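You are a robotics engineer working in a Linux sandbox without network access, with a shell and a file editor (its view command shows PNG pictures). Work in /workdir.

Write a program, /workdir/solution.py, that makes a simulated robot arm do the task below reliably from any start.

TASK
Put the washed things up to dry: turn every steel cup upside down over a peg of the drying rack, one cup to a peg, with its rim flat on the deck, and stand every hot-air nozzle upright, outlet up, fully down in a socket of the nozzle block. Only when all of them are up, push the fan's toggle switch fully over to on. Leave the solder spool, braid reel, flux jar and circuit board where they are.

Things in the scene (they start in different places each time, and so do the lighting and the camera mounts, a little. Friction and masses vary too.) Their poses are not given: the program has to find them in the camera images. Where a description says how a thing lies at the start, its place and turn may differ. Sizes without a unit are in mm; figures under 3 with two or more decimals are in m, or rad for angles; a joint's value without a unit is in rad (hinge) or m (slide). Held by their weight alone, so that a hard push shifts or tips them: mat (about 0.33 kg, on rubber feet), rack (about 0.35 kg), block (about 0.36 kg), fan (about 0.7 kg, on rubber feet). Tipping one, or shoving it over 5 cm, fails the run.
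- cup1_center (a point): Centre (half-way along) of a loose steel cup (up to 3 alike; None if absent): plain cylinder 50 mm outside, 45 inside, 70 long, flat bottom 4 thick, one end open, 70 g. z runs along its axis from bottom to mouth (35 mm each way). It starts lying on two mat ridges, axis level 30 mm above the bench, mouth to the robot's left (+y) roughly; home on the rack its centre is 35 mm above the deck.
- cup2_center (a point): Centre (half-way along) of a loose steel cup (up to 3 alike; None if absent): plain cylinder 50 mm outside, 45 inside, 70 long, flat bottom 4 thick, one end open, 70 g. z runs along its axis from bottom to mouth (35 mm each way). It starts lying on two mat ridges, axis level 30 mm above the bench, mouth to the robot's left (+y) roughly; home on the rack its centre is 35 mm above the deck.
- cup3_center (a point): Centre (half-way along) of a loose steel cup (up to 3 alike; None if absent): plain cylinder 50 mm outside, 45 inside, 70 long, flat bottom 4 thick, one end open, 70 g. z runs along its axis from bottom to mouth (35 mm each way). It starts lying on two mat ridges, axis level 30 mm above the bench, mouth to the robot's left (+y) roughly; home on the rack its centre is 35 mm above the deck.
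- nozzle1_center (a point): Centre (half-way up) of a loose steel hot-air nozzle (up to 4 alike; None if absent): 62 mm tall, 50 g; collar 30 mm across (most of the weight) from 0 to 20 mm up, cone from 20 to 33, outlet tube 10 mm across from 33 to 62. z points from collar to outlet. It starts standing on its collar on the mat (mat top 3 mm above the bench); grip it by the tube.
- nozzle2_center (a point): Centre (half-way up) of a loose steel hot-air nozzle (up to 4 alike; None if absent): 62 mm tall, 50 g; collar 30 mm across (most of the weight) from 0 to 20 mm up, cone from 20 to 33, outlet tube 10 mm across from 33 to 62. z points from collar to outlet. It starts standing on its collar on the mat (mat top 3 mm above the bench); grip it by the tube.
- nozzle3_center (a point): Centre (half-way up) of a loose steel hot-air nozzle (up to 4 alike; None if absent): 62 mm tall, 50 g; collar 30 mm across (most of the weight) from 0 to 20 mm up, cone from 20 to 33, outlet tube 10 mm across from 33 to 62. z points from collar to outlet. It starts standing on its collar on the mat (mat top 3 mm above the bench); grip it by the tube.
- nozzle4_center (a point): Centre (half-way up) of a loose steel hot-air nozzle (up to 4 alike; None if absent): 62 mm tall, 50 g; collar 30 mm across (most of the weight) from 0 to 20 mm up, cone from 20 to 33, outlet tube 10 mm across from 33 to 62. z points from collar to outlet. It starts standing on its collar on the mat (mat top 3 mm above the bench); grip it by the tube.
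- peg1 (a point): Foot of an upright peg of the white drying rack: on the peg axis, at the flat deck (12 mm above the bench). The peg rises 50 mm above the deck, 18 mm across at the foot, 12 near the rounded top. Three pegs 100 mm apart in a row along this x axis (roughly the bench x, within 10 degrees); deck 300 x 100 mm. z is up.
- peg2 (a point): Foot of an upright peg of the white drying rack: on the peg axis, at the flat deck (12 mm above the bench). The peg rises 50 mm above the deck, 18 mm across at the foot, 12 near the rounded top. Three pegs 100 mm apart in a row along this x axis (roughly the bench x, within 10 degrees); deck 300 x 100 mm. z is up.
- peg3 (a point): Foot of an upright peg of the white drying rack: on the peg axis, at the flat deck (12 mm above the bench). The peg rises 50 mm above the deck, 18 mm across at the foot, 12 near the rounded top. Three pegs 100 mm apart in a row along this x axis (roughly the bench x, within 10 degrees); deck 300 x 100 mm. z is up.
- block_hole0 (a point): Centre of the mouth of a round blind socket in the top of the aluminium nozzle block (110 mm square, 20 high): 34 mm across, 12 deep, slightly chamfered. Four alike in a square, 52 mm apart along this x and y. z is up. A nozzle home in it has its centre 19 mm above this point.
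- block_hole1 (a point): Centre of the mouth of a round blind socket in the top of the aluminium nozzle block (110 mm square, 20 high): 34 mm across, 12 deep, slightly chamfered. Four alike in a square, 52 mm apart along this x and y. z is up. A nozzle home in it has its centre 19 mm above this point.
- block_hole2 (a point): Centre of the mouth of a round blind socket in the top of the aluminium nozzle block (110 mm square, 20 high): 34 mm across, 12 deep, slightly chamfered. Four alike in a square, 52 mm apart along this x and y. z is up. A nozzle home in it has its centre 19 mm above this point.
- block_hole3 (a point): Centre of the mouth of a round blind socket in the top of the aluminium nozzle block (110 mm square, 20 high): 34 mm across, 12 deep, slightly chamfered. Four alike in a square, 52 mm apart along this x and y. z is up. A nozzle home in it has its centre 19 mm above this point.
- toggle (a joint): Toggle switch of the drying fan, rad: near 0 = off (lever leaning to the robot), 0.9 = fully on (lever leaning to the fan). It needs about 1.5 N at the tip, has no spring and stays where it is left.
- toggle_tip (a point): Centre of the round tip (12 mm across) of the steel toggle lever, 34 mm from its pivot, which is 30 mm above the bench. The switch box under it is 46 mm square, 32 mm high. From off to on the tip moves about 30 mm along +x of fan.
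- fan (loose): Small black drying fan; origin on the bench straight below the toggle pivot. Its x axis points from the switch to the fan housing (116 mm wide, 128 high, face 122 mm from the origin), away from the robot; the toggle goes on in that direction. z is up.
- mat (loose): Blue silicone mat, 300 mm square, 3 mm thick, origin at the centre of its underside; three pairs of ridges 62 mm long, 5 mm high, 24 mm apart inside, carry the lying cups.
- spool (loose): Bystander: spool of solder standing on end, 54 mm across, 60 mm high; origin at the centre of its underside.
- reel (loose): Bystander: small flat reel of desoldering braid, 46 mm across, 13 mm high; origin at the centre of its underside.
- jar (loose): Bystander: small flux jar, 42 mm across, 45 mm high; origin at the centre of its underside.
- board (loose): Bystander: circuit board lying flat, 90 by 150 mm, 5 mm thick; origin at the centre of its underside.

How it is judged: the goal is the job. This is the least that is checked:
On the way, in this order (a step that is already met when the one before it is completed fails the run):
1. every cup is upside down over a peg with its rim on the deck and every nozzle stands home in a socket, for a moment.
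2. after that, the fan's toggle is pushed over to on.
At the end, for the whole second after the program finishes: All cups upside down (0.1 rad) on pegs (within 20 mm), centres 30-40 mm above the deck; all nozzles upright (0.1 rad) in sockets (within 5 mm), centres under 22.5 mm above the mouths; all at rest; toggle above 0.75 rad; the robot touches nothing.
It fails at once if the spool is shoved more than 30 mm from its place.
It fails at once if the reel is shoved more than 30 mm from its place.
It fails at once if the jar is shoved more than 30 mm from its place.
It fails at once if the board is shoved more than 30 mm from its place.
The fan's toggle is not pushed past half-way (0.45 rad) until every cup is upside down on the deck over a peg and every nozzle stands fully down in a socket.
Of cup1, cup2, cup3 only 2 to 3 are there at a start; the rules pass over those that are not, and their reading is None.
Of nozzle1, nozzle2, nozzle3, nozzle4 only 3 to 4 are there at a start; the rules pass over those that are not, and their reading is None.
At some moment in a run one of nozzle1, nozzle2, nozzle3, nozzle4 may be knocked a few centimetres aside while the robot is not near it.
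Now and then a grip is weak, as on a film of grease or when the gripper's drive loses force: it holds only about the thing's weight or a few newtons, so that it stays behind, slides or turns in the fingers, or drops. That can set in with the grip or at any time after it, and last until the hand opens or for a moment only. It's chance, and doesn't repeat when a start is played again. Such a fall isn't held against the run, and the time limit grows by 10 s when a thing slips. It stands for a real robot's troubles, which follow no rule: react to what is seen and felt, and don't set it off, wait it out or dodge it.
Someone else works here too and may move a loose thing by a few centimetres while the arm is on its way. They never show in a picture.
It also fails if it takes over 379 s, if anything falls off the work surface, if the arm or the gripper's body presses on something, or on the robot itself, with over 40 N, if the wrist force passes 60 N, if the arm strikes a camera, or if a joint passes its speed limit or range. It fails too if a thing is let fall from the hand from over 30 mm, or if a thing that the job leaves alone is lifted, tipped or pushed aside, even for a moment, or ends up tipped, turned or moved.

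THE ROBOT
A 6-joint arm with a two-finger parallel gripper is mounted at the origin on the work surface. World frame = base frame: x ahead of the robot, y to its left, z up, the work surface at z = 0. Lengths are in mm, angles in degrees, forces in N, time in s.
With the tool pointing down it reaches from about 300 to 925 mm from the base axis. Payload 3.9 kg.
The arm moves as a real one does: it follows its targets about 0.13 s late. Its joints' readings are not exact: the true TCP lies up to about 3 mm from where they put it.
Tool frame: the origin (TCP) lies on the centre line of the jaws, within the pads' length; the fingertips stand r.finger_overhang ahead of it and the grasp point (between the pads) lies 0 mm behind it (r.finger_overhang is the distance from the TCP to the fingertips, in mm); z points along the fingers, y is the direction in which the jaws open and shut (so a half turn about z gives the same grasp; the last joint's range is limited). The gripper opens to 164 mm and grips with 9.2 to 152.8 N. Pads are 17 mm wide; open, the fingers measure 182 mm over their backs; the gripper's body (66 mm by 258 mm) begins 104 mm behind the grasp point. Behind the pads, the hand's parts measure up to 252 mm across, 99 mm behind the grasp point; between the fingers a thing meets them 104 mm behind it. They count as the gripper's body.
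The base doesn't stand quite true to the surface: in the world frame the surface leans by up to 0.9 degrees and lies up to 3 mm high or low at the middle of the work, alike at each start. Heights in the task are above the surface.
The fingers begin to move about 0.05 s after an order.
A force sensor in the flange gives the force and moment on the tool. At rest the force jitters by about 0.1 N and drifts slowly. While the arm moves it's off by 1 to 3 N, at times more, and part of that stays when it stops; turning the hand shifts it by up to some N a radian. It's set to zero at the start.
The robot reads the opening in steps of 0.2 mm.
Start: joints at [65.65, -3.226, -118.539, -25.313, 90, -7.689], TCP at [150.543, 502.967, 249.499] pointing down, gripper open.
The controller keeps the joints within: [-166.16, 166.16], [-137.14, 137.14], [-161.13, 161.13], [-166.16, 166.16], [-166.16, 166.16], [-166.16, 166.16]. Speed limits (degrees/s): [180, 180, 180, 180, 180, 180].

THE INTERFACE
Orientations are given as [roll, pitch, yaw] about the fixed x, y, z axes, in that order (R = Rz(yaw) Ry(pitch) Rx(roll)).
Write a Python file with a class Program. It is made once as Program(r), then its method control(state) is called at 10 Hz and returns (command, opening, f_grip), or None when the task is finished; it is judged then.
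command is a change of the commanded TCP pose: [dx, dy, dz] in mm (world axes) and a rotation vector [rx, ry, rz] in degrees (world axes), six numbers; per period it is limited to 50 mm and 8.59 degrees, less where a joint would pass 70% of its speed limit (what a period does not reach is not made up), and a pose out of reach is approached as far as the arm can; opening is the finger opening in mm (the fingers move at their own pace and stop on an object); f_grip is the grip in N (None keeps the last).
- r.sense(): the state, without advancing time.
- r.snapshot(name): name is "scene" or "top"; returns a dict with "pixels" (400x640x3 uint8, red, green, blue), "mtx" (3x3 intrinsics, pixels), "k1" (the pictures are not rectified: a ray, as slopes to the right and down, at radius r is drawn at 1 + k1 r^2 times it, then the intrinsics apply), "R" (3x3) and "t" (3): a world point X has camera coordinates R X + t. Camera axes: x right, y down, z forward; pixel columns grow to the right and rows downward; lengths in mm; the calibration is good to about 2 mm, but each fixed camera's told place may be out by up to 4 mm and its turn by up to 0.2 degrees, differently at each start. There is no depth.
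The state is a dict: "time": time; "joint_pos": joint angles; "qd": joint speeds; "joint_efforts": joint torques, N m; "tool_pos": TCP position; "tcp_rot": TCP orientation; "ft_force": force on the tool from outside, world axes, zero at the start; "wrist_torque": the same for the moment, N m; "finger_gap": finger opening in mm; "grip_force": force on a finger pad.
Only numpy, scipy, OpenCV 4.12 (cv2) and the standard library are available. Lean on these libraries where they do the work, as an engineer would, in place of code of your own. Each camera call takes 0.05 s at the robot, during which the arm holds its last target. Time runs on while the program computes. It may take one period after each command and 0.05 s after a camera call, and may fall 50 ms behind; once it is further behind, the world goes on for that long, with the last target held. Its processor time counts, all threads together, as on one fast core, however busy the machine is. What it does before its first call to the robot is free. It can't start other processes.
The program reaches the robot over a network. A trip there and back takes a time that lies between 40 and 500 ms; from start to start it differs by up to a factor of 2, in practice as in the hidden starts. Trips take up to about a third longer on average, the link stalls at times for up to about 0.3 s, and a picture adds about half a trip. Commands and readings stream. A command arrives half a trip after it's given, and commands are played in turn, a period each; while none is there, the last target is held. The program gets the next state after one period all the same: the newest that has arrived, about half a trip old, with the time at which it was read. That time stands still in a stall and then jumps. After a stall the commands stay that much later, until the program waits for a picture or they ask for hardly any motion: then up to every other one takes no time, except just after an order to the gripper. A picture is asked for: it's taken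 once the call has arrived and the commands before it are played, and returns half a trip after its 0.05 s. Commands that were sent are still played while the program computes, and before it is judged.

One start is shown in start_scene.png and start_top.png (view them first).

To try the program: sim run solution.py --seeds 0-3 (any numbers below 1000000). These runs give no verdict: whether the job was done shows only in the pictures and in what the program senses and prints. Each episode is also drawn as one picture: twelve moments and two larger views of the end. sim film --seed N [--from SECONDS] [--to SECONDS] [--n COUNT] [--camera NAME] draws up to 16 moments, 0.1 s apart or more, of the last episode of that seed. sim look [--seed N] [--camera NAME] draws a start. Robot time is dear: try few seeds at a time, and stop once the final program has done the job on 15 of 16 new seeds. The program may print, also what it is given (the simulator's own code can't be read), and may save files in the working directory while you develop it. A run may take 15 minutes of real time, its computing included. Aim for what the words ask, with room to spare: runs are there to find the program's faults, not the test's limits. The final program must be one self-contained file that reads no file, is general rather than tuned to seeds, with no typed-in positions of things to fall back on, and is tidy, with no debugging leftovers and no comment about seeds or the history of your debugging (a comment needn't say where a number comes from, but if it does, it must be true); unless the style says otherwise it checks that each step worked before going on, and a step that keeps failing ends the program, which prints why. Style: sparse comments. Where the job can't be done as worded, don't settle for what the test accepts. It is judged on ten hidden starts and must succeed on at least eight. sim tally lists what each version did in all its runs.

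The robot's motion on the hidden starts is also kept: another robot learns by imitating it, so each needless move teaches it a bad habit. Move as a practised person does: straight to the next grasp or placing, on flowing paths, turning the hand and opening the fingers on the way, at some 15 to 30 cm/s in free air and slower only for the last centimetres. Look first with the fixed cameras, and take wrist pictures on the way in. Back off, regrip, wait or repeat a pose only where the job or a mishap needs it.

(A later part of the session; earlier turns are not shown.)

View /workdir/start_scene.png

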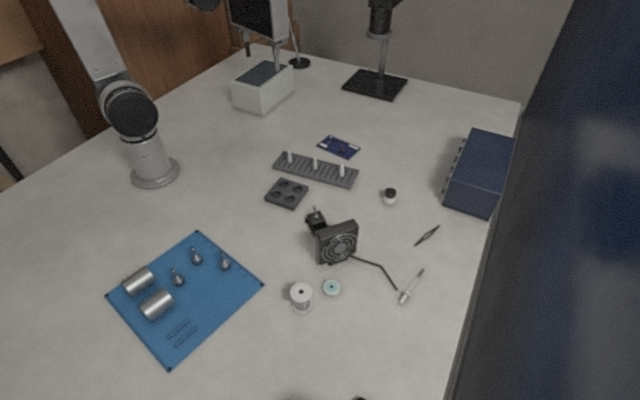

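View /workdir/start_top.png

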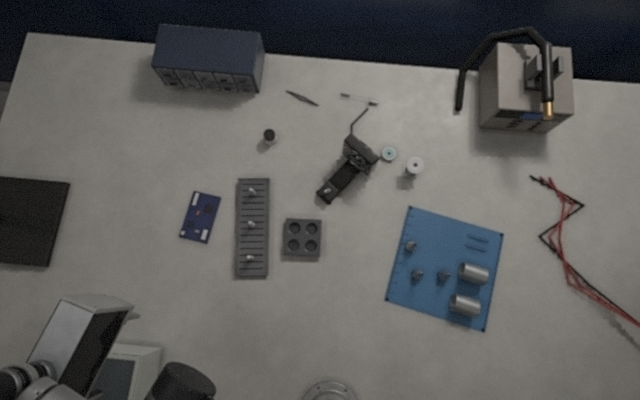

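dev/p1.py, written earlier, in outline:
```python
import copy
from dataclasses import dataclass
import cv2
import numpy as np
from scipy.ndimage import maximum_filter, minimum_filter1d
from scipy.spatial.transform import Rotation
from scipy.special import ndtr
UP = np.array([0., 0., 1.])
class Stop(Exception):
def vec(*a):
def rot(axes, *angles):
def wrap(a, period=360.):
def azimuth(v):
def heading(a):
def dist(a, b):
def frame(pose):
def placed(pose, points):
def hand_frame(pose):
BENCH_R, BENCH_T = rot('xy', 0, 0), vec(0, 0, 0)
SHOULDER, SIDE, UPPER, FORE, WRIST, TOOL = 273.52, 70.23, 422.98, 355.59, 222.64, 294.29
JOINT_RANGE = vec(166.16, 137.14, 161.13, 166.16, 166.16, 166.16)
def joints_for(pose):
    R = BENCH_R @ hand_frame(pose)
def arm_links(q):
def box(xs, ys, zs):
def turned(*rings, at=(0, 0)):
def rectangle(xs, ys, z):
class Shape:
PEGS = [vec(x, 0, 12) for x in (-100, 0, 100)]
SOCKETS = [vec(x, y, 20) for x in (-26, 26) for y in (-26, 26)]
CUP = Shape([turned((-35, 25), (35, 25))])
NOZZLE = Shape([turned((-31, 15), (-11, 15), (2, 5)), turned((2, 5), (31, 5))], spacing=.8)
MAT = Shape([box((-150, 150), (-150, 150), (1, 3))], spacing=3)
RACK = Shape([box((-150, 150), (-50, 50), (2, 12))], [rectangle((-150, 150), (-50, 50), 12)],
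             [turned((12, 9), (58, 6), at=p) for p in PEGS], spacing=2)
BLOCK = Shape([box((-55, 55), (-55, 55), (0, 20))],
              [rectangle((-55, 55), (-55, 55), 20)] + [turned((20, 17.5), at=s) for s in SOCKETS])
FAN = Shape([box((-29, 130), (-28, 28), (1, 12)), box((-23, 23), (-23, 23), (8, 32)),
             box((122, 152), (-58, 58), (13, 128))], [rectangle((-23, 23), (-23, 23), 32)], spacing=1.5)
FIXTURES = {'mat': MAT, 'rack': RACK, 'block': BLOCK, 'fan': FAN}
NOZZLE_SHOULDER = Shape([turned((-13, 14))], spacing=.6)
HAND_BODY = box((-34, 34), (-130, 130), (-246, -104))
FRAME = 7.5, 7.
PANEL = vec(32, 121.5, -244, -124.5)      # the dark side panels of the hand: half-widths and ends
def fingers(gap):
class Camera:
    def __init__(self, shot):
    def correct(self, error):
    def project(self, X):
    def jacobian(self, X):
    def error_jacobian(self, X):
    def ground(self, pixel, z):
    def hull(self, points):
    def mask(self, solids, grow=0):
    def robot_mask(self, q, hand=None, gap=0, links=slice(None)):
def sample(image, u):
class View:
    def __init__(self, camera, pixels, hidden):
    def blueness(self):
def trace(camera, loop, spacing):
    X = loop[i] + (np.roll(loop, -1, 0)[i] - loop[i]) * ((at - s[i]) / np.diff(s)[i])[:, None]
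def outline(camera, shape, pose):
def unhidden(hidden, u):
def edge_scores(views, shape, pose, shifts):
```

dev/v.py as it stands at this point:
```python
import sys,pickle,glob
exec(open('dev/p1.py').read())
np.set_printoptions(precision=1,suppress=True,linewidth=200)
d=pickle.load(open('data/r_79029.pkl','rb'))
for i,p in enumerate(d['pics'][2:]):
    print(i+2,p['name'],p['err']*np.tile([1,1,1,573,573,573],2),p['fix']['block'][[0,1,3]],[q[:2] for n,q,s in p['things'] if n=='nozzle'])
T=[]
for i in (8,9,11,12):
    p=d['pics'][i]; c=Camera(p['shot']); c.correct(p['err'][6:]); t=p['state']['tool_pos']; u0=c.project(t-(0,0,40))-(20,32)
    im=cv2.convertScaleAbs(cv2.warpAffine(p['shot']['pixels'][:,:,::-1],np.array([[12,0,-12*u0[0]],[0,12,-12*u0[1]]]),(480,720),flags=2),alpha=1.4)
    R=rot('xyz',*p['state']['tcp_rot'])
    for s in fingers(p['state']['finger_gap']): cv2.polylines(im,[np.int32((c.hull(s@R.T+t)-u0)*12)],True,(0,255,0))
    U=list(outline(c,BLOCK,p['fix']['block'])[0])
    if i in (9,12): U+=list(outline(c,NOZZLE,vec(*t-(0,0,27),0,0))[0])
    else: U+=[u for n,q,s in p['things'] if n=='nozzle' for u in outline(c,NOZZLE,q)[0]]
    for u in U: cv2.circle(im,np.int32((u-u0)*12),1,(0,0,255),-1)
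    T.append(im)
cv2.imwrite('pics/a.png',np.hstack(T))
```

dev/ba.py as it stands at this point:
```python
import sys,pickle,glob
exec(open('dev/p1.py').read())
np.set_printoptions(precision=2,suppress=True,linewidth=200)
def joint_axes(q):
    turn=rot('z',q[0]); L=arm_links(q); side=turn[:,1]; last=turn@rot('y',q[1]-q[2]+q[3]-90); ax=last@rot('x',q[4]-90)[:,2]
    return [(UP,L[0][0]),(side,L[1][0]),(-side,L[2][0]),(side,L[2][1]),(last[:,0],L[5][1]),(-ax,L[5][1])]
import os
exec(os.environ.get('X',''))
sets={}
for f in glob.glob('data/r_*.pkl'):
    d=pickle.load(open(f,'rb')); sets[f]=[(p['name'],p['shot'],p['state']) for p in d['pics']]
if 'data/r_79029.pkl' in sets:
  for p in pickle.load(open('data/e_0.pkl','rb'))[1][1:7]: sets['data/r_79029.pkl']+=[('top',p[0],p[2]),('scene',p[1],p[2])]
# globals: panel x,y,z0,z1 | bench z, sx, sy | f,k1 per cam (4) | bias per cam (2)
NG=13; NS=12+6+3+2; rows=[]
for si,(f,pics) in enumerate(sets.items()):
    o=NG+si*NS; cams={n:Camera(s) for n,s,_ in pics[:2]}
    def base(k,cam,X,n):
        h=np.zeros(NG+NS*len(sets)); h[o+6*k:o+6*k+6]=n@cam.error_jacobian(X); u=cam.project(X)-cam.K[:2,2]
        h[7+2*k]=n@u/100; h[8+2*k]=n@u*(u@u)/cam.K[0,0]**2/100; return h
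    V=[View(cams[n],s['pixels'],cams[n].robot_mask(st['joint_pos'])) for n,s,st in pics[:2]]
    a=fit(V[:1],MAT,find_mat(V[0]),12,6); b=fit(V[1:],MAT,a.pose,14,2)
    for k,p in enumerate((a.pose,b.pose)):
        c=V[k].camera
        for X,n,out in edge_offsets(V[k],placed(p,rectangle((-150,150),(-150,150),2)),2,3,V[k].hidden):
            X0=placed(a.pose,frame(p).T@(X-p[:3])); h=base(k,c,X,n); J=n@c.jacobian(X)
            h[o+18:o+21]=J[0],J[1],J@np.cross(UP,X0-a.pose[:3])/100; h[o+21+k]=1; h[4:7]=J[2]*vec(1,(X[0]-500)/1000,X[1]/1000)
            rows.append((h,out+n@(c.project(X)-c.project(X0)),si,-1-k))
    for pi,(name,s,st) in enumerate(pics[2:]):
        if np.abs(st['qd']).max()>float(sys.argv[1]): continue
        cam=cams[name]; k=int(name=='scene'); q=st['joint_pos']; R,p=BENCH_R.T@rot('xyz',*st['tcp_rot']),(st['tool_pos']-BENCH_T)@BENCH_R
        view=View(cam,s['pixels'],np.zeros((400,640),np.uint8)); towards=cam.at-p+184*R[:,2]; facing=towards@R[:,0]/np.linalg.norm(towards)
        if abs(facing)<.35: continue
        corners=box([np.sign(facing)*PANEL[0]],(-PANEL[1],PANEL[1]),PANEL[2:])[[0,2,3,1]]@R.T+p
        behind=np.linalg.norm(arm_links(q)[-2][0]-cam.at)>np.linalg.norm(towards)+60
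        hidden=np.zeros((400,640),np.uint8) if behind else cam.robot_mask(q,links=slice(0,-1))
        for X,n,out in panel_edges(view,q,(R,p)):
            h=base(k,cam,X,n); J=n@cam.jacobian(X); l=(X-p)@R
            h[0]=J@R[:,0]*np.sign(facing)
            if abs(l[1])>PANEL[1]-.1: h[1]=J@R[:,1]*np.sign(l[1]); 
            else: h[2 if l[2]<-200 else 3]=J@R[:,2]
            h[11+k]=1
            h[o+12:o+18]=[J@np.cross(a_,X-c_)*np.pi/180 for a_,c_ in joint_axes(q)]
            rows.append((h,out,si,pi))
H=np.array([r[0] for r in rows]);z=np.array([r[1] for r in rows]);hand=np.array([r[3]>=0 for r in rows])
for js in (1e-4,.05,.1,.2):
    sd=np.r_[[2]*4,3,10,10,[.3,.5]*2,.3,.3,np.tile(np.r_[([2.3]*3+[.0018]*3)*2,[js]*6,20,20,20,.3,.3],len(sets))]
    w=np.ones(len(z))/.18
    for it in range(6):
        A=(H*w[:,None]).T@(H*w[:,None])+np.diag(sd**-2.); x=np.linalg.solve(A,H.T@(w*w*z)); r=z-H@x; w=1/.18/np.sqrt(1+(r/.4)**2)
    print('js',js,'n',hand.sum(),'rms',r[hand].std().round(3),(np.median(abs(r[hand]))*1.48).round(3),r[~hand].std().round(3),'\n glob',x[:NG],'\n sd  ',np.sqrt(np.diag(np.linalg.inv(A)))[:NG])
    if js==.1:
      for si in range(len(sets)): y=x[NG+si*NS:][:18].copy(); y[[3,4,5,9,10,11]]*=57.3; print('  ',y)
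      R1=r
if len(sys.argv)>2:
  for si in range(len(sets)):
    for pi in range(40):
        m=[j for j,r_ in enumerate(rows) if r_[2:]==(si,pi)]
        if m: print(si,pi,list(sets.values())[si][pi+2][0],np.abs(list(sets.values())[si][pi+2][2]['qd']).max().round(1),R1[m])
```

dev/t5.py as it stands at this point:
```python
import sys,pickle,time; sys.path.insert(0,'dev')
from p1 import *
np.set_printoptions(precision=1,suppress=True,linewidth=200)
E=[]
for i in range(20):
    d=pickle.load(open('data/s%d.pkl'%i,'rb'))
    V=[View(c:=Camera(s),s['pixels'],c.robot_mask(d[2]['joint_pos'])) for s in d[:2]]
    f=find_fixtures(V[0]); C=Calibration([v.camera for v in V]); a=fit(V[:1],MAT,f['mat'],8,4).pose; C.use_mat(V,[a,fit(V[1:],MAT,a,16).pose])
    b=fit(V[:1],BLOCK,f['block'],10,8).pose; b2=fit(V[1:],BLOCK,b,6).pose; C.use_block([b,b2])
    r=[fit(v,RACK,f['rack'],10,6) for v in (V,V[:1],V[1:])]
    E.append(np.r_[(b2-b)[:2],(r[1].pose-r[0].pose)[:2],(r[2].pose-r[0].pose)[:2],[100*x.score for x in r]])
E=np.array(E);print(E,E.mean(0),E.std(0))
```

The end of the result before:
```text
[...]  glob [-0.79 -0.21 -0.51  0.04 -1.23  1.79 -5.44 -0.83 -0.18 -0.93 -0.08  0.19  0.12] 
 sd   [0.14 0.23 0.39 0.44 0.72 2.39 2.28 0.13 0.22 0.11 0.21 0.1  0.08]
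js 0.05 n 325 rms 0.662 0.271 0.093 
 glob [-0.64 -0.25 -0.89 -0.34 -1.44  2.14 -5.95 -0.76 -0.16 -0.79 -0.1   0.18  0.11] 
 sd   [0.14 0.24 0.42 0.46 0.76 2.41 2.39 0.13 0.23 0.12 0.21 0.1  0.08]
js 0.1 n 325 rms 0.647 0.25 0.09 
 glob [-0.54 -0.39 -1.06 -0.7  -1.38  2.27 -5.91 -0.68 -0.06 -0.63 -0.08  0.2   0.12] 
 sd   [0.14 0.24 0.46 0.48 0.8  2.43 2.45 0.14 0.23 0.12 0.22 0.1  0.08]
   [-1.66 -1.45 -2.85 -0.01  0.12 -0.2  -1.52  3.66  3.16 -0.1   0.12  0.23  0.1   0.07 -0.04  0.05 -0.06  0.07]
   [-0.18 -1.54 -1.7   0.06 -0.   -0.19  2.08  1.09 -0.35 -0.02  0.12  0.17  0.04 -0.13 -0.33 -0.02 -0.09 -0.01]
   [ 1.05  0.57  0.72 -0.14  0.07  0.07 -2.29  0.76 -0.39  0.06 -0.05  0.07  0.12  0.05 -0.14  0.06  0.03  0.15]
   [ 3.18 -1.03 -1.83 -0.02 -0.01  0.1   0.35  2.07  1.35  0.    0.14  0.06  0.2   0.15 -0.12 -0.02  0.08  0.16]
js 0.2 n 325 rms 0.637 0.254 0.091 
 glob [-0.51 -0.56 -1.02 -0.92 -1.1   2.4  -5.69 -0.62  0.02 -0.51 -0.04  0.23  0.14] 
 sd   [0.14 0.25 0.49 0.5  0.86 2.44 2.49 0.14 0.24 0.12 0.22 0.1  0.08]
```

```bash
cd /workdir; cat > dev/lever.py <<'E'
import sys,pickle,glob
exec(open('dev/p1.py').read())
rows=[]
for f in sys.argv[1:]:
    d=pickle.load(open(f,'rb')); P=[p for p in d['pics'] if p['name']=='scene']; T=[]
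    for p in (P[0],P[-1]):
        c=Camera(p['shot']); c.correct(P[-1]['err'][6:]); v=View(c,p['shot']['pixels'],np.zeros((400,640),np.uint8))
        fan=P[-1]['fix']['fan']; fan=fit([v],FAN,fan,22).pose
        xx,zz=np.meshgrid(np.arange(-45,45,.2),np.arange(85,0,-.2))
        u=c.project(placed(fan,np.stack([xx,xx*0,zz],-1))).astype(np.float32)
        im=cv2.convertScaleAbs(cv2.remap(p['shot']['pixels'][:,:,::-1],u[...,0],u[...,1],2),alpha=1.6)
        for a in (-.45,0,.45): cv2.circle(im,(int((34*np.sin(a)+45)*5),int((55-34*np.cos(a))*5)),30,(0,0,255))
        cv2.circle(im,(225,275),3,(0,0,255)); T.append(im)
    rows.append(np.vstack(T))
cv2.imwrite('pics/a.png',np.hstack(rows))
E
python3 dev/lever.py data/r_*
```

View /workdir/pics/a.png

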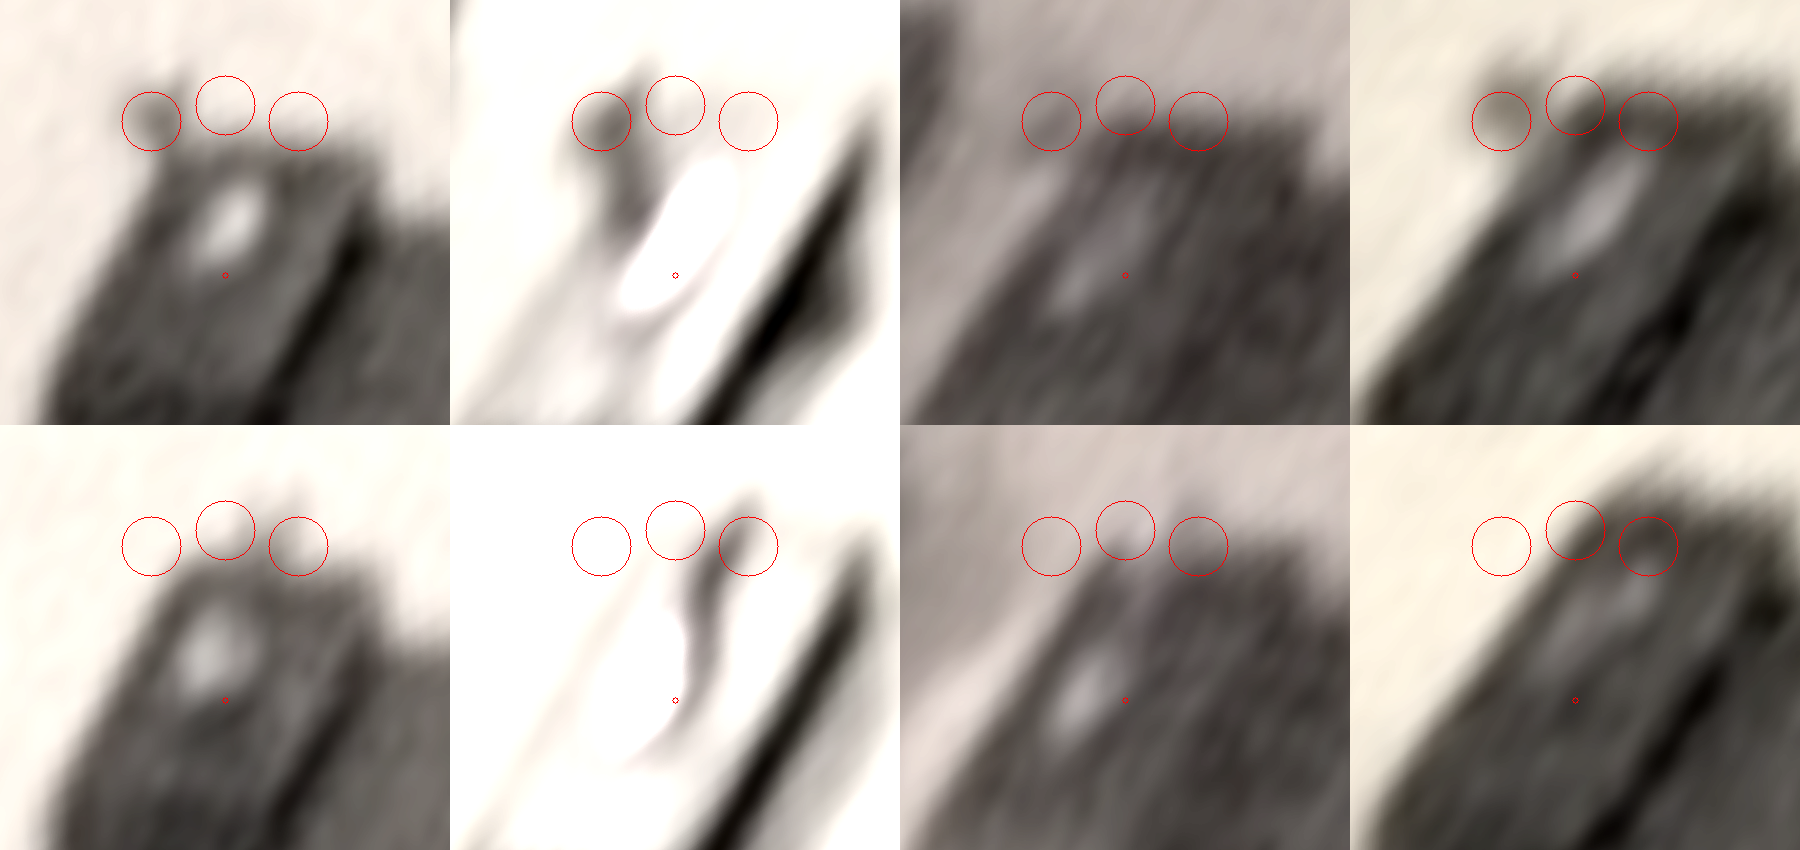

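```bash
cd /workdir; cat > dev/ba.py <<'E'
import sys,pickle,glob,os
exec(open('dev/p1.py').read())
exec(os.environ.get('X',''))
np.set_printoptions(precision=2,suppress=True,linewidth=200)
def joint_axes(q):
    turn=rot('z',q[0]); L=arm_links(q); side=turn[:,1]; last=turn@rot('y',q[1]-q[2]+q[3]-90); ax=last@rot('x',q[4]-90)[:,2]
    return [(UP,L[0][0]),(side,L[1][0]),(-side,L[2][0]),(side,L[2][1]),(last[:,0],L[5][1]),(-ax,L[5][1])]
sets={}
for f in glob.glob('data/old/r_*.pkl')+glob.glob('data/r_*.pkl'):
    d=pickle.load(open(f,'rb')); k=int(abs(d['pics'][0]['shot']['t'][0])*1000); P=[(p['name'],p['shot'],p['state']) for p in d['pics']]
    sets[k]=sets[k]+P[2:] if k in sets else P
for p in pickle.load(open('data/e_0.pkl','rb'))[1][1:7]: sets[79029]+=[('top',p[0],p[2]),('scene',p[1],p[2])]
nrun=len(sets)
for i in range(20):
    d=pickle.load(open('data/s%d.pkl'%i,'rb')); sets.setdefault(int(abs(d[0]['t'][0])*1000),[('top',d[0],d[2]),('scene',d[1],d[2])])
G=dict(panel=[2]*4,bench=[3,10,10],f=[.7]*2,k1=[.7]*2,cam=([2]*3+[.002]*3)*2,pbias=[.3]*2,mbias=[.3]*2,joint=[.1]*6,blk=[1.5])
S=dict(cam=([2.3]*3+[.0018]*3)*2,f=[1e-3]*2,joint=[.07]*6,mat=[20]*3,mbias=[.12]*2,block=[20,20])
def lay(D):
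    o=0;r={}
    for k,v in D.items(): r[k]=o;o+=len(v)
    return r,o
g,NG=lay(G);s_,NS=lay(S); rows=[]
for si,(f,pics) in enumerate(sets.items()):
    o=NG+si*NS; cams={n:Camera(s) for n,s,_ in pics[:2]}
    def base(k,cam,X,n,bench):
        h=np.zeros(NG+NS*len(sets)); h[o+6*k:o+6*k+6]=h[g['cam']+6*k:g['cam']+6*k+6]=n@cam.error_jacobian(X); u=cam.project(X)-cam.K[:2,2]
        h[g['f']+k]=h[o+s_['f']+k]=n@u/100; h[g['k1']+k]=n@u*(u@u)/cam.K[0,0]**2/100
        if bench: h[4:7]=(n@cam.jacobian(X))[2]*vec(1,(X[0]-500)/1000,X[1]/1000)
        return h
    V=[View(cams[n],s['pixels'],cams[n].robot_mask(st['joint_pos'])) for n,s,st in pics[:2]]
    F=find_fixtures(V[0]); a=fit(V[:1],MAT,F['mat'],12,6); b=fit(V[1:],MAT,a.pose,14,2)
    b0=fit(V[:1],BLOCK,F['block'],10,8).pose; b1=fit(V[1:],BLOCK,b0+(b.pose-a.pose)*(1,1,0,0,0),8).pose
    for k,p in enumerate((a.pose,b.pose)):
        c=V[k].camera
        for X,n,out in edge_offsets(V[k],placed(p,rectangle((-150,150),(-150,150),2)),2,3,V[k].hidden):
            X0=placed(a.pose,frame(p).T@(X-p[:3])); h=base(k,c,X,n,1); J=n@c.jacobian(X)
            h[o+s_['mat']:][:3]=J[0],J[1],J@np.cross(UP,X0-a.pose[:3])/100; h[o+s_['mbias']+k]=h[g['mbias']+k]=1
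            rows.append((h,out+n@(c.project(X)-c.project(X0)),si,-1,'m',.13))
        X=(b0,b1)[k][:3]+20*UP
        for n in np.eye(2):
            h=base(k,c,X,n,1); J=n@c.jacobian(X); h[o+s_['block']:][:2]=J[:2]; h[g['blk']]=J[2]
            rows.append((h,n@(c.project(X)-c.project(b0[:3]+20*UP)),si,-1,'b',.22))
    for pi,(name,s,st) in enumerate(pics[2:]):
        cam=cams[name]; k=int(name=='scene'); q=st['joint_pos']; R,p=BENCH_R.T@rot('xyz',*st['tcp_rot']),(st['tool_pos']-BENCH_T)@BENCH_R
        if np.abs(st['qd']).max()>4: continue
        view=View(cam,s['pixels'],np.zeros((400,640),np.uint8)); facing=(cam.at-p+184*R[:,2])@R[:,0]
        for X,n,out in panel_edges(view,q,(R,p)):
            h=base(k,cam,X,n,0); J=n@cam.jacobian(X); l=(X-p)@R
            h[0]=J@R[:,0]*np.sign(facing)
            if abs(l[1])>PANEL[1]-.1: h[1]=J@R[:,1]*np.sign(l[1]); t='side'
            else: h[2 if l[2]<-200 else 3]=J@R[:,2]; t='back' if l[2]<-200 else 'front'
            h[g['pbias']+k]=1
            h[o+s_['joint']:][:6]=h[g['joint']:][:6]=[J@np.cross(a_,X-c_)*np.pi/180 for a_,c_ in joint_axes(q)]
            rows.append((h,out,si,pi,name+('V' if R[2,2]<-.95 else 'L')+t,.2))
H=np.array([r[0] for r in rows]);z=np.array([r[1] for r in rows]);T=np.array([r[4] for r in rows]);sg=np.array([r[5] for r in rows])
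def solve(show=0,**kw):
    G2={k:kw.get('G'+k,v) for k,v in G.items()};S2={k:kw.get('S'+k,v) for k,v in S.items()}
    sd=np.r_[np.concatenate(list(G2.values())),np.tile(np.concatenate(list(S2.values())),len(sets))]; w=1/sg
    for it in range(12):
        A=(H*w[:,None]).T@(H*w[:,None])+np.diag(sd**-2.); x=np.linalg.solve(A,H.T@(w*w*z)); r=z-H@x; w=1/sg/np.sqrt(1+(r/sg/2)**2)
    ev=4*np.log1p((r/sg/2)**2).sum()+((x/sd)**2).sum()+np.linalg.slogdet(A)[1]+2*np.log(sd).sum()
    print({k:v[0] for k,v in kw.items()},'ev %.1f'%ev); e=np.sqrt(np.diag(np.linalg.inv(A)))
    for k in G:
        sc=np.tile([1,1,1,57.3,57.3,57.3],2) if k=='cam' else 1
        if show or k in('bench','f'): print('   ',k,x[g[k]:][:len(G[k])]*sc,'+-',e[g[k]:][:len(G[k])]*sc)
    if show:
        for t in sorted(set(T)): m=T==t; print('   ',t,m.sum(),'med %.2f mad %.2f out %.2f'%(np.median(r[m]),1.48*np.median(abs(r[m])),(abs(r[m])>.7).mean()))
        for si in range(nrun): print('   ',list(sets)[si],x[NG+si*NS:][:20]*np.r_[np.tile([1,1,1,57.3,57.3,57.3],2),[1]*8])
    return x
e=1e-4
solve(1);solve(Gcam=[e/100]*12);solve(Gcam=[e/100]*12,Gjoint=[e]*6);solve(Gf=[e]*2);solve(Sf=[.3]*2);solve(Sjoint=[e]*6);solve(Sjoint=[.15]*6);solve(Gk1=[e]*2)
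E
python3 dev/ba.py
```

```text
{} ev 2646.2
    panel [-0.38 -0.28 -1.28 -0.95] +- [0.14 0.25 0.45 0.48]
    bench [-1.33  3.51 -6.69] +- [0.7  1.33 1.08]
    f [-0.66 -0.81] +- [0.2  0.17]
    k1 [ 0.09 -0.3 ] +- [0.21 0.2 ]
    cam [ 1.61 -0.89 -2.43  0.03  0.09 -0.06  1.67  0.63  0.21 -0.    0.12  0.08] +- [1.14 1.13 1.78 0.06 0.06 0.06 1.18 1.3  1.31 0.04 0.06 0.06]
    pbias [0.18 0.11] +- [0.1  0.08]
    mbias [0.53 0.49] +- [0.05 0.06]
    joint [ 0.08 -0.04 -0.21 -0.06 -0.09  0.05] +- [0.06 0.06 0.04 0.06 0.05 0.05]
    blk [-0.88] +- [0.46]
    b 80 med -0.03 mad 0.12 out 0.00
    m 320 med -0.00 mad 0.06 out 0.00
    sceneLback 4 med 0.24 mad 0.68 out 0.00
    sceneLfront 21 med -0.49 mad 0.73 out 0.29
    sceneLside 67 med 0.01 mad 0.22 out 0.01
    sceneVback 51 med 0.00 mad 0.29 out 0.10
    sceneVfront 66 med 0.05 mad 0.36 out 0.30
    sceneVside 106 med 0.01 mad 0.30 out 0.08
    topLback 12 med -0.00 mad 0.27 out 0.17
    topLfront 31 med 0.05 mad 0.12 out 0.00
    topLside 50 med 0.06 mad 0.18 out 0.06
    topVback 1 med 0.01 mad 0.01 out 0.00
    topVside 20 med -0.26 mad 0.38 out 0.00
    79029 [ 2.87  0.8  -0.6   0.05 -0.08 -0.03  0.2  -1.03  3.42  0.1   0.08 -0.02 -0.    0.   -0.03 -0.04 -0.07 -0.02 -0.02 -0.04]
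    101550 [-2.31  2.91 -2.1   0.23 -0.01 -0.03  1.56 -1.62  1.32 -0.01  0.09 -0.11 -0.    0.   -0.06 -0.01 -0.01  0.02 -0.04 -0.03]
    33501 [-1.83 -0.92 -1.47 -0.02  0.1  -0.14 -1.39  1.85  2.84 -0.08  0.1   0.15 -0.   -0.    0.02  0.06  0.1   0.01  0.    0.01]
    127092 [-0.32 -1.57 -0.97  0.07 -0.01 -0.15  1.03  0.09 -0.56 -0.05  0.07  0.1  -0.    0.   -0.02 -0.08 -0.08  0.   -0.04 -0.03]
    40095 [ 1.6   0.18  0.58 -0.14  0.04  0.06 -1.53 -0.47 -0.08  0.05 -0.11  0.07  0.   -0.    0.04  0.   -0.04 -0.    0.01  0.04]
    123578 [ 3.63 -0.81 -1.89 -0.03 -0.05  0.16  0.67  0.44  0.73  0.07  0.05  0.03 -0.   -0.    0.09  0.05 -0.   -0.04  0.04  0.07]
{'Gcam': 1e-06} ev 2646.5
    bench [-1.51  2.12 -6.29] +- [0.57 0.98 0.9 ]
    f [-0.8  -0.68] +- [0.11 0.11]
{'Gcam': 1e-06, 'Gjoint': 0.0001} ev 2671.1
    bench [-1.68  2.26 -6.84] +- [0.48 0.98 0.9 ]
    f [-0.95 -0.88] +- [0.11 0.1 ]
{'Gf': 0.0001} ev 2663.2
    bench [-1.14  2.09 -4.78] +- [0.69 1.3  1.01]
    f [-0. -0.] +- [0. 0.]
{'Sf': 0.3} ev 2659.5
    bench [-1.34  3.62 -6.76] +- [0.7  1.34 1.08]
    f [-0.64 -0.82] +- [0.22 0.19]
{'Sjoint': 0.0001} ev 2650.2
    bench [-1.26  3.36 -6.63] +- [0.69 1.32 1.05]
    f [-0.63 -0.82] +- [0.2  0.16]
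{'Sjoint': 0.15} ev 2649.0
    bench [-1.29  3.67 -6.58] +- [0.72 1.34 1.09]
    f [-0.67 -0.79] +- [0.21 0.17]
{'Gk1': 0.0001} ev 2643.1
    bench [-1.51  2.72 -6.48] +- [0.69 1.23 1.07]
    f [-0.62 -0.74] +- [0.2  0.16]
```

```bash
cd /workdir; python3 - <<'E'
s=open('dev/ba.py').read()
s=s.replace("H=np.array([r[0]","""def zrow(pose):
    h=np.zeros(NG+NS*len(sets)); q=joints_for(pose)
    h[g['joint']:][:6]=[np.cross(a_,pose[:3]-c_)[2]*np.pi/180 for a_,c_ in joint_axes(q)]; h[4:7]=-vec(1,(pose[0]-500)/1000,pose[1]/1000); return h
rows.append((zrow(vec(680,360,12,100,0)),-1.2,0,0,'touch',.8))
for f in glob.glob('data/r_*.pkl') if 'NOTOUCH' not in globals() else []:
    for n in pickle.load(open(f,'rb'))['notes']:
        if n[1]=='plan': pick=n[3]; first=1
        if n[1]=='touch' and n[2]=='nozzle':
            if first and n[3] and n[3][0]<2: rows.append((zrow(n[4])-zrow(pick),-n[3][0]-.3,0,0,'touch',.5))
            first=0
H=np.array([r[0]""")
s=s[:s.index("solve(1);")]+"solve(1,Gcam=[e/100]*12,Gk1=[e]*2,Sjoint=[.04]*6);solve(1,Gcam=[e/100]*12,Gk1=[e]*2,Sjoint=[.04]*6,Gf=[e]*2,Gjoint=[.2]*6)\n"
open('dev/ba.py','w').write(s)
E
python3 dev/ba.py; cat > dev/v.py <<'E'
import sys,pickle,time; sys.path.insert(0,'dev')
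from p1 import *
E=[]
for i in range(20):
    d=pickle.load(open('data/s%d.pkl'%i,'rb'))
    V=[View(c:=Camera(s),s['pixels'],c.robot_mask(d[2]['joint_pos'])) for s in d[:2]]
    f=find_fixtures(V[0]); e=[]
    for v in V:
        r=fit([v],RACK,f['rack'],14,6).pose; x=np.arange(-138,138,.5)
        P=np.stack(np.meshgrid(x,np.r_[-30:-12,12:30],[12],indexing='ij'),-1)[:,:,0]
        g=sample(v.grey,v.camera.project(placed(r,P))).mean(1); g=g-cv2.GaussianBlur(g[None],(0,0),25)[0]
        T=np.arange(19,21,.005); e.append(T[np.abs(np.exp(2j*np.pi*x/T[:,None])@g).argmax()])
    E.append(e)
print(np.median(E,0),np.std(E,0))
E
python3 dev/v.py
```

```text
{'Gcam': 1e-06, 'Gk1': 0.0001, 'Sjoint': 0.04} ev 2653.9
    panel [-0.43 -0.27 -1.17 -0.84] +- [0.13 0.23 0.41 0.45]
    bench [-1.54  1.45 -5.95] +- [0.5  0.72 0.54]
    f [-0.75 -0.66] +- [0.11 0.1 ]
    k1 [ 0. -0.] +- [0. 0.]
    cam [ 0. -0. -0. -0.  0. -0.  0.  0.  0.  0.  0.  0.] +- [0. 0. 0. 0. 0. 0. 0. 0. 0. 0. 0. 0.]
    pbias [0.15 0.1 ] +- [0.1  0.08]
    mbias [0.49 0.46] +- [0.05 0.05]
    joint [ 0.1   0.01 -0.24 -0.06 -0.11  0.07] +- [0.03 0.04 0.04 0.06 0.05 0.04]
    blk [-0.77] +- [0.38]
    b 80 med -0.03 mad 0.11 out 0.00
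    m 320 med -0.00 mad 0.06 out 0.00
    sceneLback 4 med 0.20 mad 0.73 out 0.00
    sceneLfront 21 med -0.47 mad 0.70 out 0.29
    sceneLside 67 med -0.01 mad 0.25 out 0.01
    sceneVback 51 med 0.01 mad 0.32 out 0.12
    sceneVfront 66 med 0.06 mad 0.36 out 0.30
    sceneVside 106 med 0.03 mad 0.31 out 0.08
    topLback 12 med -0.01 mad 0.37 out 0.17
    topLfront 31 med 0.05 mad 0.11 out 0.00
    topLside 50 med 0.05 mad 0.20 out 0.02
    topVback 1 med -0.02 mad 0.03 out 0.00
    topVside 20 med -0.31 mad 0.46 out 0.00
    touch 7 med 0.08 mad 0.12 out 0.14
    79029 [ 3.21 -0.01 -1.34  0.07 -0.05 -0.12 -0.19 -0.08  4.17  0.09  0.08  0.02 -0.    0.   -0.02 -0.02 -0.03 -0.01 -0.01 -0.01]
    101550 [-2.17  2.35 -2.49  0.23 -0.   -0.14  1.09 -1.12  1.43 -0.    0.1  -0.1  -0.    0.   -0.03 -0.   -0.    0.01 -0.02 -0.01]
    33501 [-1.47 -1.29 -1.66 -0.02  0.12 -0.21 -1.19  2.5   3.22 -0.06  0.12  0.17 -0.    0.    0.    0.02  0.06 -0.01 -0.   -0.  ]
    127092 [ 0.06 -2.   -1.49  0.08  0.03 -0.23  0.7   1.35  0.23 -0.06  0.08  0.15 -0.    0.   -0.01 -0.04 -0.04 -0.   -0.01 -0.01]
    40095 [ 1.35  0.22  0.63 -0.15  0.05  0.04 -1.57  0.53  0.27  0.08 -0.1   0.12  0.   -0.    0.02  0.   -0.02  0.    0.    0.02]
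    123578 [ 3.25 -0.66 -1.69 -0.03 -0.05  0.15  1.14  1.57  0.88  0.11  0.06  0.11 -0.   -0.    0.05  0.02  0.   -0.01  0.02  0.03]
{'Gcam': 1e-06, 'Gk1': 0.0001, 'Sjoint': 0.04, 'Gf': 0.0001, 'Gjoint': 0.2} ev 2687.5
    panel [-0.65 -0.27 -0.47  0.41] +- [0.13 0.24 0.4  0.42]
    bench [-1.87  1.52 -5.34] +- [0.5  0.73 0.53]
    f [-0. -0.] +- [0. 0.]
    k1 [-0. -0.] +- [0. 0.]
    cam [ 0. -0. -0.  0. -0. -0. -0.  0.  0.  0.  0.  0.] +- [0. 0. 0. 0. 0. 0. 0. 0. 0. 0. 0. 0.]
    pbias [ 0.01 -0.01] +- [0.1  0.08]
    mbias [0.19 0.25] +- [0.04 0.04]
    joint [ 0.12 -0.   -0.41 -0.09 -0.07  0.1 ] +- [0.03 0.05 0.04 0.07 0.05 0.05]
    blk [-0.63] +- [0.36]
    b 80 med -0.02 mad 0.12 out 0.00
    m 320 med 0.00 mad 0.06 out 0.00
    sceneLback 4 med 0.29 mad 0.78 out 0.00
    sceneLfront 21 med -0.52 mad 0.78 out 0.29
    sceneLside 67 med -0.04 mad 0.21 out 0.01
    sceneVback 51 med -0.00 mad 0.38 out 0.12
    sceneVfront 66 med 0.07 mad 0.33 out 0.32
    sceneVside 106 med 0.03 mad 0.33 out 0.09
    topLback 12 med -0.08 mad 0.42 out 0.17
    topLfront 31 med 0.06 mad 0.14 out 0.00
    topLside 50 med 0.06 mad 0.14 out 0.02
    topVback 1 med 0.02 mad 0.04 out 0.00
    topVside 20 med -0.24 mad 0.35 out 0.05
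    touch 7 med 0.18 mad 0.28 out 0.14
    79029 [ 4.75 -0.49 -3.64  0.09 -0.07 -0.15 -0.22  1.85  3.54  0.06  0.07  0.02 -0.    0.   -0.01 -0.02 -0.01 -0.   -0.   -0.02]
    101550 [-0.66  2.25 -4.33  0.24 -0.02 -0.17  0.95 -0.01  0.42 -0.    0.1  -0.14 -0.    0.   -0.04  0.01 -0.01  0.01 -0.02 -0.01]
    33501 [ 0.58 -1.31 -3.89  0.01  0.12 -0.25 -1.9   3.79  3.66 -0.1   0.07  0.11 -0.   -0.   -0.01  0.01  0.05 -0.    0.   -0.  ]
    127092 [ 1.27 -2.35 -3.09  0.12  0.   -0.26 -0.42  3.19  0.01 -0.11  0.02  0.1  -0.    0.   -0.01 -0.04 -0.02  0.   -0.01 -0.02]
    40095 [ 2.14  0.41 -0.25 -0.13  0.02  0.05 -2.1   1.94  0.18  0.04 -0.15  0.09  0.   -0.    0.03 -0.   -0.01  0.    0.01  0.02]
    123578 [ 3.68 -0.25 -1.85 -0.03 -0.09  0.17  0.29  3.27  0.23  0.09  0.02  0.09 -0.   -0.    0.05  0.02  0.   -0.02  0.02  0.04]
[19.985  19.9575] [0.03727935 0.09388024]
```

```bash
cd /workdir; python3 - <<'E'
s=open('dev/ba.py').read()
s=s.replace("sets={}\n","""sets={}
def play(log,states,b=.08):
    sts=sorted([l[0] for l in log]+states,key=lambda s:s['time']); c=sts[0]['joint_pos'].copy()
    for st in sts:
        c=np.clip(c,st['joint_pos']-b,st['joint_pos']+b); st['play']=(c-st['joint_pos'])/b
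""",1)
s=s.replace("for p in d['pics']]\n","for p in d['pics']]; play(d['log'],[p[2] for p in P])\n")
s=s.replace("for p in pickle.load(open('data/e_0.pkl','rb'))[1][1:7]:","ex=pickle.load(open('data/e_0.pkl','rb')); play(ex[0],[p[2] for p in ex[1]])\nfor p in ex[1][1:7]:")
s=s.replace("blk=[1.5])","blk=[1.5],play=[.12]*6,sag=[1e-4,.1,.1,.1,.1,1e-4],link=[1e-3]*5)").replace("block=[20,20])","block=[20,20],play=[1e-4]*6)")
s=s.replace("            rows.append((h,out,si,pi,","""            jj=h[g['joint']:][:6]; h[o+s_['play']:][:6]=h[g['play']:][:6]=jj*st['play']; h[g['sag']:][:6]=-jj*st['joint_efforts']/vec(50,50,30,8,4,4)
            L=arm_links(q); un=lambda v:v/np.linalg.norm(v); h[g['link']:][:5]=[J@un(L[1][1]-L[1][0]),J@un(L[2][1]-L[2][0]),J@un(L[5][1]-L[5][0]),J@un(L[3][1]-L[3][0]),J[2]]
            rows.append((h,out,si,pi,""")
s=s.replace("if show or k in('bench','f'):","if (show or k in('bench','f','play','sag','joint','link')) and max(G2[k])>.002:")
s=s[:s.index("solve(1,")]+"""NOT=None
b=dict(Gcam=[e/100]*12,Gk1=[e]*2,Gf=[.1]*2)
solve(1,**b);solve(**b,Gplay=[e]*6);solve(**b,Gsag=[e]*6);solve(**b,Gjoint=[e]*6);solve(**b,Sjoint=[e]*6);solve(**b,Glink=[1]*5);solve(**b,Splay=[.04]*6)
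"""
open('dev/ba.py','w').write(s)
E
X="NOTOUCH=1" python3 dev/ba.py
```

```text
{'Gcam': 1e-06, 'Gk1': 0.0001, 'Gf': 0.1} ev 2490.1
    panel [-0.77 -0.2  -0.29  0.85] +- [0.14 0.24 0.41 0.43]
    bench [-0.58  1.21 -5.08] +- [0.57 0.85 0.82]
    f [-0.17 -0.13] +- [0.07 0.07]
    pbias [-0.05 -0.12] +- [0.1  0.08]
    mbias [0.22 0.22] +- [0.04 0.05]
    joint [ 0.1   0.2  -0.11 -0.02 -0.1   0.03] +- [0.04 0.06 0.05 0.07 0.05 0.05]
    blk [-0.98] +- [0.42]
    play [0.09 0.23 0.06 0.08 0.06 0.04] +- [0.01 0.01 0.01 0.02 0.04 0.04]
    sag [-0.   -0.06  0.14 -0.05  0.1   0.  ] +- [0.   0.04 0.06 0.07 0.09 0.  ]
    b 80 med -0.02 mad 0.12 out 0.00
    m 320 med -0.00 mad 0.06 out 0.00
    sceneLback 4 med 0.22 mad 0.56 out 0.00
    sceneLfront 21 med -0.35 mad 0.52 out 0.05
    sceneLside 67 med -0.02 mad 0.21 out 0.01
    sceneVback 51 med -0.04 mad 0.22 out 0.04
    sceneVfront 66 med 0.05 mad 0.30 out 0.17
    sceneVside 106 med 0.02 mad 0.20 out 0.07
    topLback 12 med -0.06 mad 0.26 out 0.17
    topLfront 31 med 0.06 mad 0.14 out 0.00
    topLside 50 med 0.05 mad 0.15 out 0.00
    topVback 1 med 0.04 mad 0.05 out 0.00
    topVside 20 med -0.25 mad 0.37 out 0.10
    touch 1 med 0.07 mad 0.10 out 0.00
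    79029 [ 3.31  0.62 -2.22  0.05 -0.04 -0.13  1.04  0.16  2.83  0.1   0.18  0.04 -0.    0.   -0.03  0.01 -0.03 -0.02 -0.02 -0.05]
    101550 [-0.65  3.86 -3.41  0.18  0.06 -0.11  0.84 -0.58  0.95  0.01  0.08 -0.08 -0.    0.   -0.06  0.04 -0.01  0.02 -0.03 -0.03]
    33501 [-1.24 -0.99 -3.02  0.    0.11 -0.23 -1.87  3.05  3.52 -0.08  0.09  0.15 -0.   -0.   -0.01  0.08  0.09  0.01 -0.   -0.02]
    127092 [-0.85 -2.23 -2.6   0.11 -0.03 -0.23  1.2   1.85 -0.48 -0.07  0.11  0.15 -0.    0.   -0.01 -0.07 -0.03  0.01 -0.04 -0.02]
    40095 [ 1.35  0.12  0.26 -0.14  0.03  0.03 -1.43  0.6   0.39  0.03 -0.11  0.11  0.   -0.    0.06 -0.   -0.06  0.    0.01  0.04]
    123578 [ 2.73 -0.64 -1.64 -0.04 -0.07  0.14  0.2   1.04  0.72  0.09  0.03  0.06 -0.   -0.    0.1   0.05 -0.01 -0.02  0.04  0.09]
{'Gcam': 1e-06, 'Gk1': 0.0001, 'Gf': 0.1, 'Gplay': 0.0001} ev 2660.3
    bench [-1.24  1.14 -4.51] +- [0.57 0.85 0.83]
    f [-0.21 -0.16] +- [0.07 0.07]
    joint [ 0.11  0.05 -0.25 -0.06 -0.1   0.05] +- [0.04 0.06 0.05 0.07 0.05 0.05]
    sag [ 0.   -0.1   0.23 -0.11  0.06 -0.  ] +- [0.   0.05 0.06 0.07 0.09 0.  ]
{'Gcam': 1e-06, 'Gk1': 0.0001, 'Gf': 0.1, 'Gsag': 0.0001} ev 2492.0
    bench [-0.53  1.19 -5.05] +- [0.53 0.84 0.8 ]
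    f [-0.19 -0.15] +- [0.07 0.07]
    joint [ 0.1   0.16 -0.15 -0.   -0.08  0.04] +- [0.04 0.05 0.04 0.06 0.05 0.05]
    play [0.1  0.22 0.07 0.06 0.07 0.04] +- [0.01 0.01 0.01 0.02 0.04 0.04]
{'Gcam': 1e-06, 'Gk1': 0.0001, 'Gf': 0.1, 'Gjoint': 0.0001} ev 2506.0
    bench [ 0.57  0.98 -4.47] +- [0.46 0.85 0.83]
    f [-0.18 -0.13] +- [0.07 0.07]
    play [0.1  0.22 0.06 0.08 0.09 0.06] +- [0.01 0.01 0.01 0.02 0.04 0.04]
    sag [-0.    0.03  0.21  0.04  0.09  0.  ] +- [0.   0.03 0.05 0.06 0.09 0.  ]
{'Gcam': 1e-06, 'Gk1': 0.0001, 'Gf': 0.1, 'Sjoint': 0.0001} ev 2493.3
    bench [-0.55  1.11 -5.07] +- [0.55 0.84 0.81]
    f [-0.17 -0.13] +- [0.07 0.07]
    joint [ 0.1   0.2  -0.1  -0.   -0.11  0.05] +- [0.03 0.06 0.05 0.07 0.05 0.04]
    play [0.1  0.22 0.06 0.08 0.05 0.03] +- [0.01 0.01 0.01 0.02 0.04 0.04]
    sag [-0.   -0.05  0.14 -0.05  0.09  0.  ] +- [0.   0.04 0.06 0.07 0.09 0.  ]
{'Gcam': 1e-06, 'Gk1': 0.0001, 'Gf': 0.1, 'Glink': 1} ev 2468.3
    bench [-0.78  1.18 -4.69] +- [0.7  0.85 0.84]
    f [-0.1  -0.06] +- [0.08 0.07]
    joint [-0.04  0.14 -0.19 -0.05 -0.18 -0.09] +- [0.05 0.07 0.07 0.07 0.06 0.05]
    play [0.1  0.23 0.06 0.11 0.05 0.08] +- [0.01 0.01 0.01 0.03 0.04 0.04]
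    sag [-0.   -0.01  0.08 -0.07  0.06  0.  ] +- [0.   0.05 0.07 0.08 0.09 0.  ]
    link [-1.47 -0.38  0.42  1.9   0.31] +- [0.46 0.52 0.47 0.4  0.74]
{'Gcam': 1e-06, 'Gk1': 0.0001, 'Gf': 0.1, 'Splay': 0.04} ev 2487.3
    bench [-0.63  1.24 -5.06] +- [0.58 0.85 0.83]
    f [-0.17 -0.12] +- [0.07 0.07]
    joint [ 0.1   0.19 -0.11 -0.01 -0.1   0.04] +- [0.04 0.06 0.06 0.07 0.05 0.05]
    play [0.09 0.21 0.07 0.08 0.06 0.05] +- [0.02 0.02 0.02 0.03 0.04 0.05]
    sag [-0.   -0.06  0.11 -0.04  0.1   0.  ] +- [0.   0.04 0.06 0.07 0.09 0.  ]
```

```bash
cd /workdir; python3 - <<'E'
s=open('dev/ba.py').read()
s=s.replace("link=[1e-3]*5)","link=[1e-3]*5,lag=[.1])").replace("            L=arm_links(q); un=","            h[g['lag']]=-jj@st['qd']\n            L=arm_links(q); un=").replace("'joint','link')","'joint','link','lag')")
s=s[:s.index("solve(1,")]+"""solve(1,**b);solve(**b,Gplay=[e]*6);solve(**b,Gplay=[e]*6,Gsag=[e]*6);solve(**b,Gjoint=[e]*6);solve(**b,Sjoint=[e]*6);solve(**b,Glink=[1]*5)
"""
open('dev/ba.py','w').write(s)
E
X="NOTOUCH=1" python3 dev/ba.py
```

```text
{'Gcam': 1e-06, 'Gk1': 0.0001, 'Gf': 0.1} ev 2401.6
    panel [-0.15 -0.54 -0.11  0.75] +- [0.14 0.24 0.41 0.42]
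    bench [-0.18  1.12 -4.93] +- [0.56 0.85 0.82]
    f [-0.16 -0.1 ] +- [0.07 0.07]
    pbias [ 0.01 -0.1 ] +- [0.09 0.08]
    mbias [0.19 0.2 ] +- [0.04 0.05]
    joint [ 0.07  0.16 -0.14 -0.05 -0.12 -0.05] +- [0.04 0.06 0.05 0.07 0.05 0.05]
    blk [-0.96] +- [0.42]
    play [ 0.06  0.17  0.05  0.05  0.02 -0.02] +- [0.01 0.01 0.01 0.02 0.04 0.04]
    sag [-0.   -0.02  0.08  0.    0.06  0.  ] +- [0.   0.04 0.06 0.07 0.09 0.  ]
    lag [0.18] +- [0.01]
    b 80 med -0.03 mad 0.12 out 0.00
    m 320 med -0.00 mad 0.06 out 0.00
    sceneLback 4 med 0.15 mad 0.38 out 0.00
    sceneLfront 21 med -0.18 mad 0.32 out 0.00
    sceneLside 67 med -0.02 mad 0.23 out 0.03
    sceneVback 51 med 0.01 mad 0.33 out 0.10
    sceneVfront 66 med 0.04 mad 0.29 out 0.17
    sceneVside 106 med 0.02 mad 0.20 out 0.05
    topLback 12 med -0.05 mad 0.26 out 0.17
    topLfront 31 med 0.03 mad 0.11 out 0.00
    topLside 50 med 0.05 mad 0.15 out 0.00
    topVback 1 med 0.14 mad 0.20 out 0.00
    topVside 20 med -0.19 mad 0.31 out 0.00
    touch 1 med 0.16 mad 0.24 out 0.00
    79029 [ 3.34  1.05 -1.66  0.03 -0.05 -0.08  1.1  -0.84  2.43  0.14  0.16  0.   -0.    0.   -0.04 -0.01 -0.04  0.01 -0.04 -0.05]
    101550 [-0.71  3.86 -3.22  0.18  0.07 -0.07  0.91 -0.67  1.03  0.01  0.07 -0.08 -0.    0.   -0.05  0.05  0.    0.01 -0.03 -0.02]
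    33501 [-1.09 -1.52 -2.27  0.02  0.11 -0.21 -0.53  3.21  3.86 -0.11  0.11  0.17 -0.   -0.    0.02  0.03  0.06 -0.    0.02 -0.02]
    127092 [-0.89 -1.79 -2.46  0.08 -0.04 -0.19  0.87  2.   -0.44 -0.1   0.06  0.12 -0.    0.   -0.   -0.05 -0.04 -0.03 -0.03  0.01]
    40095 [ 1.98  0.14  0.24 -0.13  0.03  0.04 -1.43  0.05 -1.56  0.1  -0.11  0.06  0.   -0.    0.03  0.02 -0.03  0.    0.   -0.02]
    123578 [ 2.97 -0.9  -2.13 -0.02 -0.1   0.13 -0.11  0.99  0.73  0.08 -0.01  0.01 -0.   -0.    0.07  0.06 -0.03 -0.02  0.02  0.08]
{'Gcam': 1e-06, 'Gk1': 0.0001, 'Gf': 0.1, 'Gplay': 0.0001} ev 2484.6
    bench [-0.52  1.1  -4.26] +- [0.56 0.85 0.83]
    f [-0.15 -0.1 ] +- [0.07 0.07]
    joint [ 0.07  0.05 -0.23 -0.09 -0.13 -0.11] +- [0.04 0.06 0.05 0.07 0.05 0.05]
    sag [ 0.    0.02  0.15 -0.09  0.02 -0.  ] +- [0.   0.04 0.05 0.07 0.09 0.  ]
    lag [0.26] +- [0.01]
{'Gcam': 1e-06, 'Gk1': 0.0001, 'Gf': 0.1, 'Gplay': 0.0001, 'Gsag': 0.0001} ev 2491.1
    bench [-0.84  1.2  -4.58] +- [0.52 0.84 0.8 ]
    f [-0.18 -0.13] +- [0.07 0.07]
    joint [ 0.07  0.1  -0.28 -0.12 -0.1  -0.1 ] +- [0.04 0.05 0.04 0.06 0.05 0.05]
    lag [0.26] +- [0.01]
{'Gcam': 1e-06, 'Gk1': 0.0001, 'Gf': 0.1, 'Gjoint': 0.0001} ev 2416.2
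    bench [ 0.95  0.89 -4.19] +- [0.44 0.85 0.82]
    f [-0.16 -0.1 ] +- [0.07 0.07]
    play [ 0.07  0.16  0.05  0.06  0.04 -0.01] +- [0.01 0.01 0.01 0.02 0.04 0.04]
    sag [-0.    0.06  0.16  0.08  0.05  0.  ] +- [0.   0.03 0.05 0.06 0.09 0.  ]
    lag [0.18] +- [0.01]
{'Gcam': 1e-06, 'Gk1': 0.0001, 'Gf': 0.1, 'Sjoint': 0.0001} ev 2398.2
    bench [-0.04  0.96 -4.77] +- [0.55 0.84 0.81]
    f [-0.16 -0.1 ] +- [0.07 0.07]
    joint [ 0.07  0.15 -0.15 -0.05 -0.14 -0.05] +- [0.03 0.06 0.05 0.07 0.05 0.04]
    play [ 0.07  0.17  0.05  0.04  0.02 -0.02] +- [0.01 0.01 0.01 0.02 0.04 0.04]
    sag [-0.   -0.01  0.09  0.01  0.05 -0.  ] +- [0.   0.04 0.06 0.07 0.09 0.  ]
    lag [0.18] +- [0.01]
{'Gcam': 1e-06, 'Gk1': 0.0001, 'Gf': 0.1, 'Glink': 1} ev 2395.3
    bench [-0.49  1.13 -4.59] +- [0.69 0.85 0.84]
    f [-0.1  -0.04] +- [0.08 0.07]
    joint [-0.01  0.13 -0.17 -0.05 -0.19 -0.12] +- [0.05 0.07 0.07 0.07 0.06 0.05]
    play [0.07 0.17 0.05 0.06 0.01 0.01] +- [0.01 0.01 0.01 0.03 0.04 0.04]
    sag [-0.    0.    0.04 -0.02  0.03  0.  ] +- [0.   0.05 0.07 0.08 0.09 0.  ]
    link [-0.84 -0.16 -0.19  1.27 -0.37] +- [0.46 0.52 0.47 0.4  0.75]
    lag [0.16] +- [0.01]
```

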